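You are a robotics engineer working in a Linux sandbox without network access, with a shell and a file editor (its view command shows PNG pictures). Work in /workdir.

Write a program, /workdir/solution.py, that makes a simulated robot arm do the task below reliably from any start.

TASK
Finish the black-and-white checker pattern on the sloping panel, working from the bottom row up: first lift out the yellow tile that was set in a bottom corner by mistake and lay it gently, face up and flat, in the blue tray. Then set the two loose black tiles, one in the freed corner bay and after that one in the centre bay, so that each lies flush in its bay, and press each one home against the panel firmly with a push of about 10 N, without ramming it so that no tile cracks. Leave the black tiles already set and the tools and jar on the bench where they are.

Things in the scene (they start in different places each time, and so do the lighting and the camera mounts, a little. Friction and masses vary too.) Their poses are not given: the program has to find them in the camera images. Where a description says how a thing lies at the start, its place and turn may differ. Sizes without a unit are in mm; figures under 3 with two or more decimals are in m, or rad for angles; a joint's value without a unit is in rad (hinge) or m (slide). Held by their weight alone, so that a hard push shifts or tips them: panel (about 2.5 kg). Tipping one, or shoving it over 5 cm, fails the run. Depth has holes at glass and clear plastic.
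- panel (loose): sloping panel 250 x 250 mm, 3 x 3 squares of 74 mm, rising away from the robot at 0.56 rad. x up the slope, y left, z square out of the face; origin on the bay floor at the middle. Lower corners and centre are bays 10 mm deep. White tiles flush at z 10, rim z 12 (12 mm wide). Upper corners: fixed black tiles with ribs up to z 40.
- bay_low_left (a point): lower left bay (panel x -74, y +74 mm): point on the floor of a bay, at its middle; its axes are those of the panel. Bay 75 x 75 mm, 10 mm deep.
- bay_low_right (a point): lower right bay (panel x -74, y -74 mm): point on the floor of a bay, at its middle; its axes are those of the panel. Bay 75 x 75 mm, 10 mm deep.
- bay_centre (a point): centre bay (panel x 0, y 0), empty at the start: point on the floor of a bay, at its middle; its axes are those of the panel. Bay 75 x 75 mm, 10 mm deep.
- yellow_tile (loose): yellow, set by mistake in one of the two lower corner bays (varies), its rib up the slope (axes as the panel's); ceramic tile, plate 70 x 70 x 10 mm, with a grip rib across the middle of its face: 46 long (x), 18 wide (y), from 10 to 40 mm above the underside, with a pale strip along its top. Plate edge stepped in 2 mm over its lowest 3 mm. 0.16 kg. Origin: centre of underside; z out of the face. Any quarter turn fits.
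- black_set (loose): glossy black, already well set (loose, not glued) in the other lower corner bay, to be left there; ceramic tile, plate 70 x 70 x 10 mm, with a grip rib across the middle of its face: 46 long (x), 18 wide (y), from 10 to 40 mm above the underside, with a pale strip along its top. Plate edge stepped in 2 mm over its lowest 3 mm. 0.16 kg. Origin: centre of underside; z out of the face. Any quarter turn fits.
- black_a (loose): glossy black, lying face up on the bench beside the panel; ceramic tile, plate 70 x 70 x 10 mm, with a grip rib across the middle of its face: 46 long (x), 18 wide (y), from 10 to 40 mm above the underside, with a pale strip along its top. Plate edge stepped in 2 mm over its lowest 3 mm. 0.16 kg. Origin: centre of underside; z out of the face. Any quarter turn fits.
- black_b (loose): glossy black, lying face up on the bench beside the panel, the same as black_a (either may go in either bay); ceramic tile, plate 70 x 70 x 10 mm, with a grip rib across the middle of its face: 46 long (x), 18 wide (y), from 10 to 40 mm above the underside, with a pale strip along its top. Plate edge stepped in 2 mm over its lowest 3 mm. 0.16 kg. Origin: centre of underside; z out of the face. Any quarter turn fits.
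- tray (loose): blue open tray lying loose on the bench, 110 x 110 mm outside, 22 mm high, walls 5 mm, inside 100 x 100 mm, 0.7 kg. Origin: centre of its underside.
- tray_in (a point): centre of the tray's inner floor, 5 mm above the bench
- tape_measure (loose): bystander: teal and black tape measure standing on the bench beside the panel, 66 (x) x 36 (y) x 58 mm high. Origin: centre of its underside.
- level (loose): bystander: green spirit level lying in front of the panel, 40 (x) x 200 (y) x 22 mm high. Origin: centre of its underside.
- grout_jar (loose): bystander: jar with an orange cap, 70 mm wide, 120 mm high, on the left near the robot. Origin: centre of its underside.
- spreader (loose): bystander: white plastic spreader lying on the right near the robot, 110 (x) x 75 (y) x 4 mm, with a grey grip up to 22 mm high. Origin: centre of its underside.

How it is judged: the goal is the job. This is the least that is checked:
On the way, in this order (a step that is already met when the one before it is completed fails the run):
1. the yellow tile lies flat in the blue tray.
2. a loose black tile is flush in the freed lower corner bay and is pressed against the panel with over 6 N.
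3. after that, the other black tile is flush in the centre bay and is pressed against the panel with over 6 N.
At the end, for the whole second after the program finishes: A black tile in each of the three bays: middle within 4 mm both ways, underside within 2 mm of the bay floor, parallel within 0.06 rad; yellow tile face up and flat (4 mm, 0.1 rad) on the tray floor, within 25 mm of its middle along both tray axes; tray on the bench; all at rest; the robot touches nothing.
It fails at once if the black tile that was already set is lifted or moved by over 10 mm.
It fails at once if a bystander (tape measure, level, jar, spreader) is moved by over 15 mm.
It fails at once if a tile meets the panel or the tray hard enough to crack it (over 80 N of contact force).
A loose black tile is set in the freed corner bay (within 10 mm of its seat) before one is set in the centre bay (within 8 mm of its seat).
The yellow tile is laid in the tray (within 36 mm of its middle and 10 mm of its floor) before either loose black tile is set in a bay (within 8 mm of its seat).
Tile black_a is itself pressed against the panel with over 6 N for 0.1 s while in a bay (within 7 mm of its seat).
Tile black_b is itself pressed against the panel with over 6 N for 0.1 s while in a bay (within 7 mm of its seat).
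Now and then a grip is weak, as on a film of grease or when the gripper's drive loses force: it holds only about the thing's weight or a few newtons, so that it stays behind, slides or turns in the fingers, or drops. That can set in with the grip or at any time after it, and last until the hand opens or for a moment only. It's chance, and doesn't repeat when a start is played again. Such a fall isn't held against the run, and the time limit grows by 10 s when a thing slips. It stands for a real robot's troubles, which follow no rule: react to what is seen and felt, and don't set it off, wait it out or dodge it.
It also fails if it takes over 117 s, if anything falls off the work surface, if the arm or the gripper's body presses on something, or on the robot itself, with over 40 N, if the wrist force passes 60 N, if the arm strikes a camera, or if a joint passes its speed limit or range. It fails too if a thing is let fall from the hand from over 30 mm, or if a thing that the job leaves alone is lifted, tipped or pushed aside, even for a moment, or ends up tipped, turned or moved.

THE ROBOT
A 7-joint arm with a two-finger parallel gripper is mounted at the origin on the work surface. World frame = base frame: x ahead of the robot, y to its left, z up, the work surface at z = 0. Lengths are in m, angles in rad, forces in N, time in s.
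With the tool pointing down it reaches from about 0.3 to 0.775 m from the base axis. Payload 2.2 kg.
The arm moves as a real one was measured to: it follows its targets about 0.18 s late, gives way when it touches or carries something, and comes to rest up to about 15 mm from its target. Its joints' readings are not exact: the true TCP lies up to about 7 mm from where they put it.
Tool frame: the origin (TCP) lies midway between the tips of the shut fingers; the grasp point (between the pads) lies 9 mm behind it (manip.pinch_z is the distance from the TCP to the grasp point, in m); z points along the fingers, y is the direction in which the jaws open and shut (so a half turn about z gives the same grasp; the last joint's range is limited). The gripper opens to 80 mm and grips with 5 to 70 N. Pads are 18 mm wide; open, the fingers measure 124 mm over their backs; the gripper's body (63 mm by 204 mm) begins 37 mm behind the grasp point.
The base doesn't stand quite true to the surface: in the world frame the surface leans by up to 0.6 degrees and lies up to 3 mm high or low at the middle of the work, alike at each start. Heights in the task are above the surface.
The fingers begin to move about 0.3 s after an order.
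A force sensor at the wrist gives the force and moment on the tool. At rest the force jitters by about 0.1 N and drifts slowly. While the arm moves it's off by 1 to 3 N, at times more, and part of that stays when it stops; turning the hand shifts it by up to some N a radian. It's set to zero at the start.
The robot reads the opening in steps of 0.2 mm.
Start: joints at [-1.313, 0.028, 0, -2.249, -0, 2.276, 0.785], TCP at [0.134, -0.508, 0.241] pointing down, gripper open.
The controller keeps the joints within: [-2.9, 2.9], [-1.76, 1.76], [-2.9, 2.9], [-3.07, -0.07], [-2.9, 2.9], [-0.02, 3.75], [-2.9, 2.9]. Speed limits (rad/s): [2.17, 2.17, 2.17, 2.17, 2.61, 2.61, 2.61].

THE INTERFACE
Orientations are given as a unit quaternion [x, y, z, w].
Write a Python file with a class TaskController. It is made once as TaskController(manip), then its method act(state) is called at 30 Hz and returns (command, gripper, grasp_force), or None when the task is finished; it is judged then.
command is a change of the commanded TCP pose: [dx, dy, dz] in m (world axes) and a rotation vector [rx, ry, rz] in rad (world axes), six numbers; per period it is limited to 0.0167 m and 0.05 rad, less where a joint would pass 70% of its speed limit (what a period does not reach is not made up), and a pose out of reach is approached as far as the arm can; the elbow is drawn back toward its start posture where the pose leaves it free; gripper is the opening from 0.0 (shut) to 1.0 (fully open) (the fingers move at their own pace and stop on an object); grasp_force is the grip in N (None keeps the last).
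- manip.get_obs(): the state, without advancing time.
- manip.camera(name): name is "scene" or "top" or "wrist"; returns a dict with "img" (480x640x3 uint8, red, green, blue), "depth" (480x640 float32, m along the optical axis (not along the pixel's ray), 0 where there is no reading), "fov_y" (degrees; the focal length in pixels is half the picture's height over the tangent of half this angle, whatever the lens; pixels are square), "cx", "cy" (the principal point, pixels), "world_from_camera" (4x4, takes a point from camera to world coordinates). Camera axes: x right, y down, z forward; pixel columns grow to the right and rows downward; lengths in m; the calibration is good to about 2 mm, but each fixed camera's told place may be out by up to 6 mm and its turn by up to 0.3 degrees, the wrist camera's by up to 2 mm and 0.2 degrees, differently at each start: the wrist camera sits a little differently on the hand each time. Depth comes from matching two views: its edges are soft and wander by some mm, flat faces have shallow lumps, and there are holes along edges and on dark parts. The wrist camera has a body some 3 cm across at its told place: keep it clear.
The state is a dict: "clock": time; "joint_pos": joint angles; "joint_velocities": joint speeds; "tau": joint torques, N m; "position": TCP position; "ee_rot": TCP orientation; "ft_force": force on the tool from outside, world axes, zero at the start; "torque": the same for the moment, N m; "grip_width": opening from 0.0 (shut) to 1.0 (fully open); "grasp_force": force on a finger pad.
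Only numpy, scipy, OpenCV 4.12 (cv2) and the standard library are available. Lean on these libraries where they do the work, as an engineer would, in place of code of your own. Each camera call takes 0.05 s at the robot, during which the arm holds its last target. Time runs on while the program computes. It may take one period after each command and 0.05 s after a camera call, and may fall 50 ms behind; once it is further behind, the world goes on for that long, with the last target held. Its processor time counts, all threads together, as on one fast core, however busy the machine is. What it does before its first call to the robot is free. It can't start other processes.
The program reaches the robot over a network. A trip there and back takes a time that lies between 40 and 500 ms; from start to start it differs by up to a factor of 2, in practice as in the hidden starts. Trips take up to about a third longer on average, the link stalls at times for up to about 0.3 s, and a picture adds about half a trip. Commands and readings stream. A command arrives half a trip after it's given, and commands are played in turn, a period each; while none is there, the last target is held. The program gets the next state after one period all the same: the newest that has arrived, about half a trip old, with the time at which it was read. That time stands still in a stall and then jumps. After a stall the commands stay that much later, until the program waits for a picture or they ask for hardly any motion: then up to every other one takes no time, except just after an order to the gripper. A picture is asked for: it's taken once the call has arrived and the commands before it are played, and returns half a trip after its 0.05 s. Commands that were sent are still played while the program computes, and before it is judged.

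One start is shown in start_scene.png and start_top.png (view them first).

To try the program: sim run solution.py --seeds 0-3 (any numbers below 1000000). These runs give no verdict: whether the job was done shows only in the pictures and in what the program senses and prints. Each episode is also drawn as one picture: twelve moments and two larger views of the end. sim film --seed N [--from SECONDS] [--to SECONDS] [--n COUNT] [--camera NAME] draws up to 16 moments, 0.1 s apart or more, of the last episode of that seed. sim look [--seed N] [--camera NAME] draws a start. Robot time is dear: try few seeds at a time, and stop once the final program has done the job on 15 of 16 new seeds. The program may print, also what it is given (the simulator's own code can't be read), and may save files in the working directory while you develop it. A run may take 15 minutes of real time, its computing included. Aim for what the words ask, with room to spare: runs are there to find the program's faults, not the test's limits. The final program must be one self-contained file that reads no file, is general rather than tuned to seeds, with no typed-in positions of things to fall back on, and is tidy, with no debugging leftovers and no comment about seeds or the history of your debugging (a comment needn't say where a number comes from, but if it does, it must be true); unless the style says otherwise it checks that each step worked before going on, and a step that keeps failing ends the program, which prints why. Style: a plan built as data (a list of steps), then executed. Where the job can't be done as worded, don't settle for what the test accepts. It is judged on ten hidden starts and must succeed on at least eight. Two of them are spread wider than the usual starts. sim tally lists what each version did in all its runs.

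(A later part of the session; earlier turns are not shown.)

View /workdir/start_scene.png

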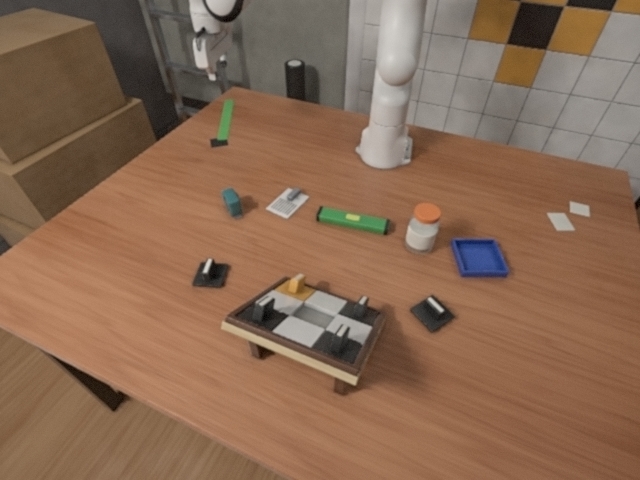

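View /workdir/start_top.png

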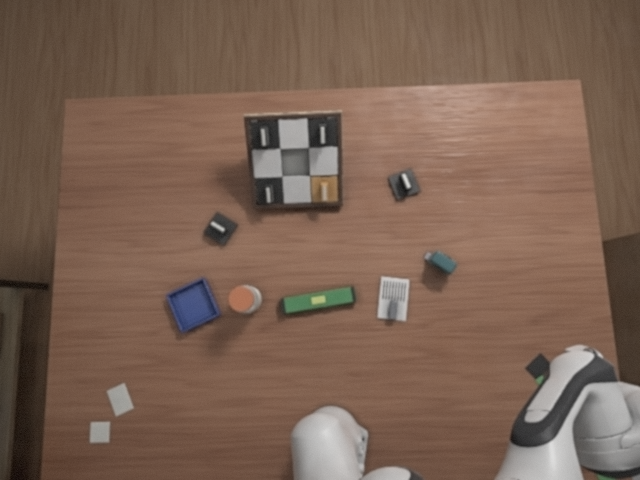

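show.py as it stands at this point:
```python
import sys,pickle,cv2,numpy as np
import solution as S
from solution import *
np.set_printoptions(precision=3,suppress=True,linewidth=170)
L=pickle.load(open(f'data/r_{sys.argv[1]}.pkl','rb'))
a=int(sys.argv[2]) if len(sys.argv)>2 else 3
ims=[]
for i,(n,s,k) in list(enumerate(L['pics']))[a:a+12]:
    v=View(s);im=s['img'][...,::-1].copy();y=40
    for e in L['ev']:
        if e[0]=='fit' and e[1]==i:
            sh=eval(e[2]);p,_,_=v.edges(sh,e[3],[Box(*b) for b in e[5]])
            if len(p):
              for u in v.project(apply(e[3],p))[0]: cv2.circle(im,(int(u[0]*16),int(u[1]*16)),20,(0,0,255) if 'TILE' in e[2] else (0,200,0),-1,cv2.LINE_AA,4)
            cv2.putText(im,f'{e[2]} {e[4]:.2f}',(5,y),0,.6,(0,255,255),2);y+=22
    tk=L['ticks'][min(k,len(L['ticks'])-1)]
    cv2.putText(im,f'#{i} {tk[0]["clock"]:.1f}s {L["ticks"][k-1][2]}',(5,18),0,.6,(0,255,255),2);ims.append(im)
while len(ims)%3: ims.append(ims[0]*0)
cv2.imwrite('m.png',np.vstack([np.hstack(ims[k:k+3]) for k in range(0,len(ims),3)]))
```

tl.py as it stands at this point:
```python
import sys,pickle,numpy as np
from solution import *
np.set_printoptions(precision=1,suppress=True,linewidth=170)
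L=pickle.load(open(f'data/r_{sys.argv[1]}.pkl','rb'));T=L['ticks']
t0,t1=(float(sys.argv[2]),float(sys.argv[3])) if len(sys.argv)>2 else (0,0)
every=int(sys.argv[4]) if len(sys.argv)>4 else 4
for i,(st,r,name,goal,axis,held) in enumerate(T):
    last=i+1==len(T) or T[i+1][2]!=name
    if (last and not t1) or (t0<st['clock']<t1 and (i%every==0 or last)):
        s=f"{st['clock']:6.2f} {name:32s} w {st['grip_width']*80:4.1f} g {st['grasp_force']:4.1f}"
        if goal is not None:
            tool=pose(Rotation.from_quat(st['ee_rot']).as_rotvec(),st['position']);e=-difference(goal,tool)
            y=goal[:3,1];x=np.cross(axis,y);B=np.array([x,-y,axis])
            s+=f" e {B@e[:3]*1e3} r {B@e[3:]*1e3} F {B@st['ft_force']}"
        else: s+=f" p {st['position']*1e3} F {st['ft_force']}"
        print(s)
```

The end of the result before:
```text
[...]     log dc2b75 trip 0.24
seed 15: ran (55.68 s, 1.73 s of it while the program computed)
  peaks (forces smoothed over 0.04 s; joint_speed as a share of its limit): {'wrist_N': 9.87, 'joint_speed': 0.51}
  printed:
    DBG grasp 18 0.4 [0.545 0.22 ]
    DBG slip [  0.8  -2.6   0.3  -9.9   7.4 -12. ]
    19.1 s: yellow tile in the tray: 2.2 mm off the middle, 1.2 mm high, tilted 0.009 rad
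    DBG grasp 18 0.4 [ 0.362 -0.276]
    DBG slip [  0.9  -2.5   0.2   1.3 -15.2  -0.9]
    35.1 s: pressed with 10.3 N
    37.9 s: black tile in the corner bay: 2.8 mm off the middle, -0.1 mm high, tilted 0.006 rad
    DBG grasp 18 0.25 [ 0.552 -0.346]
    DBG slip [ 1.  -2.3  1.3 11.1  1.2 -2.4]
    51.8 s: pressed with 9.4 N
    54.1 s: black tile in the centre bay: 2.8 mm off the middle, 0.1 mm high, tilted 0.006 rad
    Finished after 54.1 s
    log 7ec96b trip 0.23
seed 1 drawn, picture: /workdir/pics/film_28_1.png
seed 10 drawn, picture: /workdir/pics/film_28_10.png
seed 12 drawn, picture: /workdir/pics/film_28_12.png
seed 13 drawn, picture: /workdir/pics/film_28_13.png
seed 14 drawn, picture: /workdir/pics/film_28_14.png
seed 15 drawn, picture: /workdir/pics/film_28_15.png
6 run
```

```bash
cd /workdir; python show.py dc2b75 6; cp m.png m2.png; python show.py 303cef 6; python tl.py dc2b75 64.5 69.5 3; python tl.py dc2b75 24 27.5 3;python tl.py dc2b75 34.5 36.5 3; python tl.py 333291 43.5 46.2 3; sim tally | tail -3
```

View /workdir/m.png

View /workdir/m2.png

```text
 64.55 press_home.approach              w 17.5 g 50.0 e [-8.3  5.2 37.8] r [-13.1  -6.2  32.7] F [ 0.  -0.2 -1.8]
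 64.64 press_home.approach              w 17.5 g 50.0 e [-8.3  5.2 37.8] r [-13.   -6.2  33. ] F [ 0.2 -0.1 -1.6]
 64.73 press_home.approach              w 17.5 g 50.0 e [-8.3  5.2 37.8] r [-13.   -6.3  33.2] F [ 0.3 -0.2 -1.7]
 64.84 press_home.approach              w 17.5 g 50.0 e [-8.3  5.2 37.8] r [-12.9  -6.3  33.3] F [ 0.2 -0.2 -1.6]
 64.95 press_home.approach              w 17.5 g 50.0 e [-8.6  4.9 37.7] r [-13.2  -5.7  32.6] F [ 0.2  0.3 -1.2]
 65.05 press_home.approach              w 17.5 g 50.0 e [-8.5  4.2 35.5] r [-12.   -4.   29.9] F [-0.6  0.  -0.8]
 65.12 press_home.approach              w 17.5 g 50.0 e [-7.1  3.4 32. ] r [-9.6 -3.  26.8] F [ 0.1  0.2 -0.9]
 65.23 press_home.approach              w 17.5 g 50.0 e [-5.3  2.8 25.7] r [-5.1 -0.8 20.3] F [ 0.  -0.5 -1.4]
 65.35 press_home.approach              w 17.5 g 50.0 e [-4.2  2.  18.8] r [-2.5  0.9 12.2] F [-0.2 -0.2 -1.5]
 65.46 press_home.approach              w 17.5 g 50.0 e [-3.5  1.4 13.2] r [-0.6  2.2  9. ] F [ 0.4 -0.1 -1.8]
 65.53 press_home.approach              w 17.5 g 50.0 e [-3.   1.  10.4] r [0.2 2.6 7.5] F [-0.2  0.  -1.4]
 65.62 press_home.approach              w 17.5 g 50.0 e [-2.3  0.5  7.1] r [0.9 2.8 5.8] F [-0.2 -0.  -1.9]
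 65.70 press_home.approach              w 17.5 g 50.0 e [-1.8  0.1  4.8] r [1.  2.6 4.6] F [-0.4 -0.1 -1.8]
 65.73 press_home.seat.push             w 17.5 g 50.0 e [-1.7  0.  20. ] r [1.  2.5 4.2] F [ 0.1 -0.1 -1.5]
 65.82 press_home.seat.push             w 17.5 g 50.0 e [-1.4 -0.3 18.3] r [0.8 2.1 3.5] F [ 0.5  0.1 -1. ]
 65.93 press_home.seat.push             w 17.5 g 50.0 e [-1.1 -0.4 16.8] r [0.6 1.5 2.9] F [-0.4 -0.2 -1.4]
 66.02 press_home.seat.push             w 17.5 g 50.0 e [-0.9 -0.5 16.1] r [0.6 0.9 2.6] F [-0.   0.  -1.5]
 66.11 press_home.seat.push             w 17.5 g 50.0 e [-0.7 -0.5 15.6] r [0.7 0.4 2.3] F [-0.3 -0.1 -1.5]
 66.25 press_home.seat.push             w 17.5 g 50.0 e [-0.3 -0.6 15.3] r [ 0.5 -0.8  2. ] F [-0.2 -0.3 -1.1]
 66.35 press_home.seat.push             w 17.5 g 50.0 e [-0.1 -0.4 14.7] r [ 0.6 -1.6  2. ] F [-0.1  0.3 -1.5]
 66.43 press_home.seat.push             w 17.5 g 50.0 e [-0.1 -0.2 13.9] r [ 0.7 -2.   1.9] F [-0.1  0.1 -1.6]
 66.54 press_home.seat.push             w 17.5 g 50.0 e [-0.2 -0.1 12.7] r [ 1.  -2.4  1.7] F [-0.  -0.1 -1.5]
 66.64 press_home.seat.push             w 17.5 g 50.0 e [-0.2 -0.1 11.4] r [ 1.6 -2.4  3.9] F [-0.2  0.1 -1.7]
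 66.75 press_home.seat.push             w 17.5 g 50.0 e [-0.4 -0.3 10.1] r [ 2.5 -2.1  7.7] F [ 0.1  0.4 -1.6]
 66.82 press_home.seat.push             w 17.5 g 50.0 e [-0.5 -0.5  9.3] r [ 2.9 -1.8 10. ] F [ 0.3  0.1 -1.5]
 66.95 press_home.seat.push             w 17.5 g 50.0 e [-0.6 -0.8  7.7] r [ 3.3 -1.1 12.8] F [ 0.1  0.1 -1.3]
 67.03 press_home.seat.push             w 17.5 g 50.0 e [-0.6 -1.   6.7] r [ 3.3 -0.5 13.9] F [ 0.2  0.3 -1.2]
 67.15 press_home.seat.push             w 17.5 g 50.0 e [-0.4 -1.   5.2] r [ 3.1  0.2 14.6] F [-0.1 -0.1 -1.5]
 67.24 press_home.seat.push             w 17.5 g 50.0 e [-0.3 -0.8  4.1] r [ 2.8  0.7 14.3] F [-0.2 -0.2 -1.7]
 67.34 press_home.seat.push             w 17.5 g 50.0 e [-0.  -0.5  2.9] r [ 2.4  1.2 13.1] F [-0.4  0.1 -1.5]
 67.45 press_home.seat.push             w 17.5 g 50.0 e [0.3 0.  1.5] r [ 1.9  1.7 11.1] F [ 0.1 -0.  -1.9]
 67.55 press_home.seat.push             w 17.5 g 50.0 e [0.5 0.4 0.3] r [1.2 2.1 8.5] F [ 0.3  0.2 -1.9]
 67.65 press_home.seat.push             w 17.5 g 50.0 e [ 0.8  0.4 -0.3] r [-0.2  1.9  5.7] F [-3.8  2.4  9.6]
 67.74 press_home.seat.push             w 17.5 g 50.0 e [ 0.8  0.4 -0.3] r [-0.9  2.3  4. ] F [-4.   2.7 11.1]
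 67.85 press_home.seat.push             w 17.5 g 50.0 e [ 0.8  0.4 -0.3] r [-1.6  2.8  2.7] F [-4.   3.4 13.7]
 67.94 press_home.seat.push             w 17.5 g 50.0 e [ 0.8  0.5 -0.3] r [-2.2  3.3  1.8] F [-4.   3.8 16. ]
 68.04 press_home.seat.push             w 17.5 g 50.0 e [ 0.8  0.4 -0.3] r [-2.8  3.8  1.1] F [-3.4  3.5 13.4]
 68.07 press_home.seat.push             w 17.5 g 50.0 e [ 0.8  0.4 -0.3] r [-3.   3.8  0.8] F [-3.7  3.8 13.2]
 68.16 release.let_go.unload            w 17.5 g 50.0 p [499.5 -79.5  96.9] F [-11.2   2.5   9.6]
 68.25 release.let_go.unload            w 17.5 g 50.0 p [499.5 -79.5  96.9] F [-11.6   2.7  10.7]
 68.34 release.let_go.unload            w 17.5 g 50.0 p [499.5 -79.5  96.9] F [-10.2   2.8   8.7]
 68.42 release.let_go.unload            w 17.5 g 50.0 p [499.5 -79.5  97. ] F [-7.6  2.6  4.9]
 68.45 release.let_go.open.wait         w 17.5 g 50.0 p [499.6 -79.5  97. ] F [-5.6  1.9  3.1]
 68.54 release.let_go.open.wait         w 17.5 g 50.0 p [499.7 -79.9  97.2] F [-2.1  1.2  1.2]
 68.63 release.let_go.open.wait         w 17.5 g 50.0 p [499.8 -80.5  97.4] F [ 0.6  0.1 -0.6]
 68.75 release.let_go.open.wait         w 18.2 g  0.0 p [499.9 -81.4  97.7] F [ 0.5  0.1 -0.2]
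 68.84 release.let_go.open.wait         w 25.0 g  0.0 p [500.3 -82.2  98.8] F [1.  0.2 0.1]
 68.94 release.let_go.glide             w 30.3 g  0.0 p [500.7 -83.9 100.2] F [0.7 0.2 0.5]
 69.04 release.let_go.glide             w 30.8 g  0.0 p [501.  -84.9 101.1] F [ 1.  -0.4 -0.1]
 69.14 release.let_go.glide             w 31.0 g  0.0 p [501.2 -85.1 101.3] F [0.9 0.  0.1]
 69.25 release.let_go.glide             w 31.0 g  0.0 p [501.3 -84.9 101.5] F [1.  0.2 0.2]
 69.34 release.let_go.glide             w 31.0 g  0.0 p [501.7 -84.5 102.1] F [ 0.8  0.3 -0.6]
 69.43 release.let_go.glide             w 31.0 g  0.0 p [501.6 -83.6 105.1] F [ 1.8  0.3 -0.4]
 24.10 grasp.close.wait                 w 41.9 g  0.0 p [ 518.  -282.5   19.2] F [ 0.1  0.8 -0.1]
 24.16 grasp.close.wait                 w 41.9 g  0.0 p [ 518.1 -282.6   19.3] F [-0.2  0.8 -0.3]
 24.27 grasp.close.wait                 w 38.1 g  0.0 p [ 518.3 -282.8   19.3] F [-0.   0.9 -0.4]
 24.39 grasp.close.wait                 w 27.2 g  0.0 p [ 518.5 -282.9   19.4] F [-0.2  0.8 -0.1]
 24.50 grasp.close.wait                 w 17.5 g 50.0 p [ 518.6 -283.    19.4] F [-0.8  1.1  0.2]
 24.57 grasp.close.wait                 w 17.5 g 50.0 p [ 518.6 -283.    19.4] F [-0.5  0.9  0.1]
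 24.60 grasp.glide                      w 17.5 g 50.0 p [ 518.6 -283.    19.3] F [-0.7  0.9  0.2]
 24.70 grasp.glide                      w 17.5 g 50.0 p [ 518.6 -283.    19.3] F [-0.6  1.1  0. ]
 24.80 grasp.glide                      w 17.5 g 50.0 p [ 518.7 -283.1   19.3] F [-0.5  1.2  0.1]
 24.88 grasp.glide                      w 17.5 g 50.0 p [ 518.8 -283.1   19.3] F [-0.6  1.1  0.3]
 25.00 grasp.glide                      w 17.5 g 50.0 p [ 519.  -283.2   19.3] F [-0.1  1.1 -0.4]
 25.10 grasp.glide                      w 17.5 g 50.0 p [ 518.9 -283.4   19.5] F [ 0.2  1.1 -1.5]
 25.17 grasp.glide                      w 17.5 g 50.0 p [ 518.6 -283.7   19.7] F [ 0.2  1.1 -1.7]
 25.28 grasp.glide                      w 17.5 g 50.0 p [ 518.5 -285.    21.8] F [ 0.2  1.1 -2.5]
 25.40 grasp.glide                      w 17.5 g 50.0 p [ 519.3 -286.6   26.8] F [-0.   0.3 -2.9]
 25.49 grasp.glide                      w 17.5 g 50.0 p [ 520.1 -287.1   32.3] F [-0.1  0.6 -2.8]
 25.59 grasp.glide                      w 17.5 g 50.0 p [ 521.1 -287.    39.8] F [-0.   0.5 -2.3]
 25.71 grasp.glide                      w 17.5 g 50.0 p [ 522.1 -286.6   49.6] F [-0.   1.2 -1.5]
 25.73 grasp.glide                      w 17.5 g 50.0 p [ 522.2 -286.6   51.7] F [-0.4  1.4 -1.2]
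 25.80 carry.travel.play                w 17.5 g 50.0 p [ 522.5 -286.4   57.2] F [-0.2  1.  -1.3]
 25.91 carry.travel.play                w 17.5 g 50.0 p [ 522.4 -286.2   64.9] F [ 0.2  1.2 -1.5]
 26.00 carry.travel.play                w 17.5 g 50.0 p [ 522.  -286.2   69.8] F [-0.2  0.8 -1.6]
 26.07 carry.travel.play                w 17.5 g 50.0 p [ 521.6 -286.1   72.6] F [-0.2  0.5 -1.7]
 26.20 carry.travel.play                w 17.5 g 50.0 p [ 521.  -285.8   74.9] F [ 0.3  0.9 -1.3]
 26.28 carry.travel.play                w 17.5 g 50.0 p [ 520.6 -285.4   75.7] F [ 0.2  0.9 -2. ]
 26.39 carry.travel.play                w 17.5 g 50.0 p [ 520.  -283.9   78.8] F [ 0.4  0.8 -2.2]
 26.49 carry.travel.play                w 17.5 g 50.0 p [ 518.8 -281.4   85.5] F [ 0.4  0.2 -2.2]
 26.60 carry.travel.play                w 17.5 g 28.1 p [ 515.1 -277.1   96.1] F [ 1.   1.8 -1.9]
 26.70 carry.travel.play                w 17.7 g 13.8 p [ 509.6 -270.6  107.5] F [ 0.5  0.2 -1.8]
 26.77 carry.travel.play                w 17.5 g 13.6 p [ 504.  -264.3  115.9] F [ 0.3 -0.4  0.1]
 26.81 carry.travel.play                w 14.8 g  0.0 p [ 501.2 -261.4  119.2] F [-0.4  0.6  0.1]
 26.89 find.search.open.wait            w  2.9 g  0.0 p [ 493.7 -253.8  126. ] F [-0.3 -0.4  0.8]
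 26.99 find.search.open.wait            w  0.5 g  0.0 p [ 483.9 -244.3  130. ] F [-0.1  0.3  0.2]
 27.10 find.search.open.wait            w  0.5 g  0.0 p [ 472.9 -234.3  130.3] F [ 0.5 -0.1  0.4]
 27.20 find.search.open.wait            w  0.5 g  0.0 p [ 463.1 -226.   129.1] F [ 0.2  0.  -0.4]
 27.29 find.search.open.wait            w  0.5 g  0.0 p [ 454.9 -219.6  128. ] F [ 0.6  0.7 -0.1]
 27.40 find.search.open.wait            w  0.5 g  0.0 p [ 448.3 -215.7  128.1] F [ 0.5  0.7 -0.6]
 27.48 find.search.open.wait            w  0.5 g  0.0 p [ 445.7 -215.   128.7] F [0.1 0.6 0. ]
 34.52 grasp.close.wait                 w 41.9 g  0.0 p [ 503.1 -255.1   18.5] F [ 0.2  0.7 -0. ]
 34.60 grasp.close.wait                 w 41.9 g  0.0 p [ 503.  -255.2   18.4] F [ 0.2  0.6 -0.2]
 34.73 grasp.close.wait                 w 38.6 g  0.0 p [ 503.1 -255.3   18.4] F [ 0.3  0.4 -0.2]
 34.82 grasp.close.wait                 w 30.6 g  0.0 p [ 503.1 -255.4   18.5] F [ 0.5  0.6 -0.1]
 34.89 grasp.close.wait                 w 23.0 g  0.0 p [ 503.2 -255.5   18.5] F [0.5 0.7 0.1]
 35.00 grasp.close.wait                 w 17.5 g 50.0 p [ 503.2 -255.4   18.6] F [ 0.3  0.7 -0.2]
 35.06 grasp.close.wait                 w 17.5 g 50.0 p [ 503.2 -255.4   18.6] F [0.2 0.9 0.3]
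 35.12 grasp.glide                      w 17.5 g 37.5 p [ 503.2 -255.4   18.6] F [ 0.2  1.1 -0.3]
 35.20 grasp.glide                      w 17.9 g  4.3 p [ 503.2 -255.4   18.5] F [ 0.1  0.9 -0. ]
 35.31 grasp.glide                      w 17.9 g  3.7 p [ 503.3 -255.5   18.4] F [0.1 0.9 0.4]
 35.42 grasp.glide                      w 17.9 g  3.7 p [ 503.3 -255.5   18.4] F [-0.2  0.8  0.1]
 35.51 grasp.glide                      w 17.9 g  3.7 p [ 503.3 -255.5   18.4] F [-0.2  1.   0.1]
 35.61 grasp.glide                      w 17.9 g  3.7 p [ 503.3 -255.6   18.6] F [-0.1  1.  -0.3]
 35.70 grasp.glide                      w 17.9 g  3.7 p [ 503.3 -255.9   19. ] F [ 0.   0.9 -0.3]
 35.81 grasp.glide                      w 17.9 g  3.7 p [ 503.9 -257.    21.4] F [-0.7  0.8 -0.6]
 35.90 grasp.glide                      w 17.9 g  3.7 p [ 504.4 -257.8   25.3] F [-0.7  0.8 -1.4]
 36.02 grasp.glide                      w 17.7 g  3.7 p [ 505.3 -258.3   32.5] F [-0.3  1.2 -1. ]
 36.12 grasp.glide                      w 17.5 g  3.7 p [ 506.1 -258.5   40.2] F [-0.1  1.1 -0.7]
 36.16 grasp.glide                      w 14.3 g  0.0 p [ 506.4 -258.5   43.7] F [ 0.   1.2 -0.1]
 36.19 find.search.open.wait            w  7.8 g  0.0 p [ 506.6 -258.6   46.5] F [ 0.   1.  -0.4]
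 36.27 find.search.open.wait            w  1.5 g  0.0 p [ 507.3 -259.    53.9] F [ 0.   1.1 -0.5]
 36.39 find.search.open.wait            w  0.5 g  0.0 p [ 507.6 -259.3   63.3] F [0.2 1.  0.7]
 43.57 grasp.approach                   w 41.9 g  0.0 e [-0.1 -0.1 10.1] r [ 9.2  3.5 12.2] F [ 0.6 -1.8  0.9]
 43.70 grasp.approach                   w 41.9 g  0.0 e [ 0.3 -0.3  7.2] r [ 8.7  2.6 12.7] F [ 1.2 -1.9 -0.1]
 43.76 grasp.approach                   w 41.9 g  0.0 e [ 0.4 -0.3  6.2] r [ 8.5  2.2 13. ] F [ 1.3 -1.4  0.2]
 43.80 grasp.close.wait                 w 41.9 g  0.0 p [ 677.3 -225.7   24.5] F [ 0.5 -1.6  0.4]
 43.89 grasp.close.wait                 w 41.9 g  0.0 p [ 677.4 -225.8   23.4] F [ 0.1 -1.7  0.1]
 44.00 grasp.close.wait                 w 41.9 g  0.0 p [ 677.5 -225.8   22.1] F [ 0.2 -1.8  0.1]
 44.08 grasp.close.wait                 w 41.9 g  0.0 p [ 677.5 -225.8   21.3] F [ 0.  -1.7  0.3]
 44.20 grasp.close.wait                 w 41.9 g  0.0 p [ 677.5 -225.9   20.4] F [-0.  -1.8  0.8]
 44.29 grasp.close.wait                 w 41.9 g  0.0 p [ 677.5 -225.8   20.1] F [-0.2 -2.   0.6]
 44.40 grasp.close.wait                 w 41.7 g  0.0 p [ 677.5 -225.9   20.1] F [-0.  -1.8  0.4]
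 44.49 grasp.close.wait                 w 35.2 g  0.0 p [ 677.6 -225.9   20.2] F [ 0.  -1.9  0.4]
 44.60 grasp.close.wait                 w 24.7 g  0.0 p [ 677.6 -225.9   20.2] F [ 0.  -1.6  0.6]
 44.69 grasp.close.wait                 w 17.5 g 49.9 p [ 677.7 -225.8   20.3] F [ 0.2 -1.2  0.3]
 44.75 grasp.close.wait                 w 17.5 g 49.9 p [ 677.8 -225.8   20.3] F [ 0.  -1.4  0.4]
 44.77 grasp.glide                      w 17.5 g 49.9 p [ 677.8 -225.8   20.3] F [ 0.1 -1.5  0.5]
 44.88 grasp.glide                      w 17.7 g 16.5 p [ 677.8 -225.9   20.3] F [-0.3 -1.3  0.9]
 45.00 grasp.glide                      w 17.7 g 13.9 p [ 677.8 -225.9   20.3] F [-0.3 -1.4  0.9]
 45.08 grasp.glide                      w 17.7 g 13.9 p [ 677.8 -225.9   20.3] F [-0.4 -1.3  1. ]
 45.19 grasp.glide                      w 17.7 g 13.9 p [ 677.8 -225.9   20.3] F [-0.2 -1.3  1.1]
 45.29 grasp.glide                      w 17.7 g 13.9 p [ 677.8 -226.    20.5] F [-0.2 -1.3 -0.3]
 45.38 grasp.glide                      w 17.7 g 13.9 p [ 678.1 -226.3   21.3] F [-0.3 -1.7 -1.4]
 45.47 grasp.glide                      w 17.7 g 13.9 p [ 678.8 -226.8   23.2] F [ 0.  -1.7 -0.9]
 45.60 grasp.glide                      w 17.7 g 13.9 p [ 680.1 -227.4   28.6] F [-0.1 -1.6 -1.5]
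 45.69 grasp.glide                      w 17.7 g 13.9 p [ 680.7 -227.6   34. ] F [-0.3 -0.9 -0.8]
 45.79 grasp.glide                      w 17.0 g 13.9 p [ 681.1 -227.9   41.7] F [-0.3 -0.6 -1.2]
 45.83 grasp.glide                      w 11.6 g  0.0 p [ 681.3 -228.1   45.2] F [ 0.1 -0.7 -0.7]
 45.90 find.search.open.wait            w  2.9 g  0.0 p [ 681.7 -228.4   51.6] F [ 0.  -1.6 -0.1]
 45.99 find.search.open.wait            w  0.5 g  0.0 p [ 682.1 -228.6   60.4] F [-0.2 -1.8  0.8]
 46.09 find.search.open.wait            w  0.5 g  0.0 p [ 682.1 -228.6   68.4] F [-0.4 -1.7 -0.1]
version 6, dbg.py: 4 runs, on seeds 1,4-5,10; peak wrist force 15 N, highest fall 0 mm, largest shift of a thing to be left alone 0 mm
version 7, dbg.py: 6 runs, on seeds 1,10,12-15; peak wrist force 18 N, highest fall 47 mm, largest shift of a thing to be left alone 0 mm
The program as it stands hasn't run.
```

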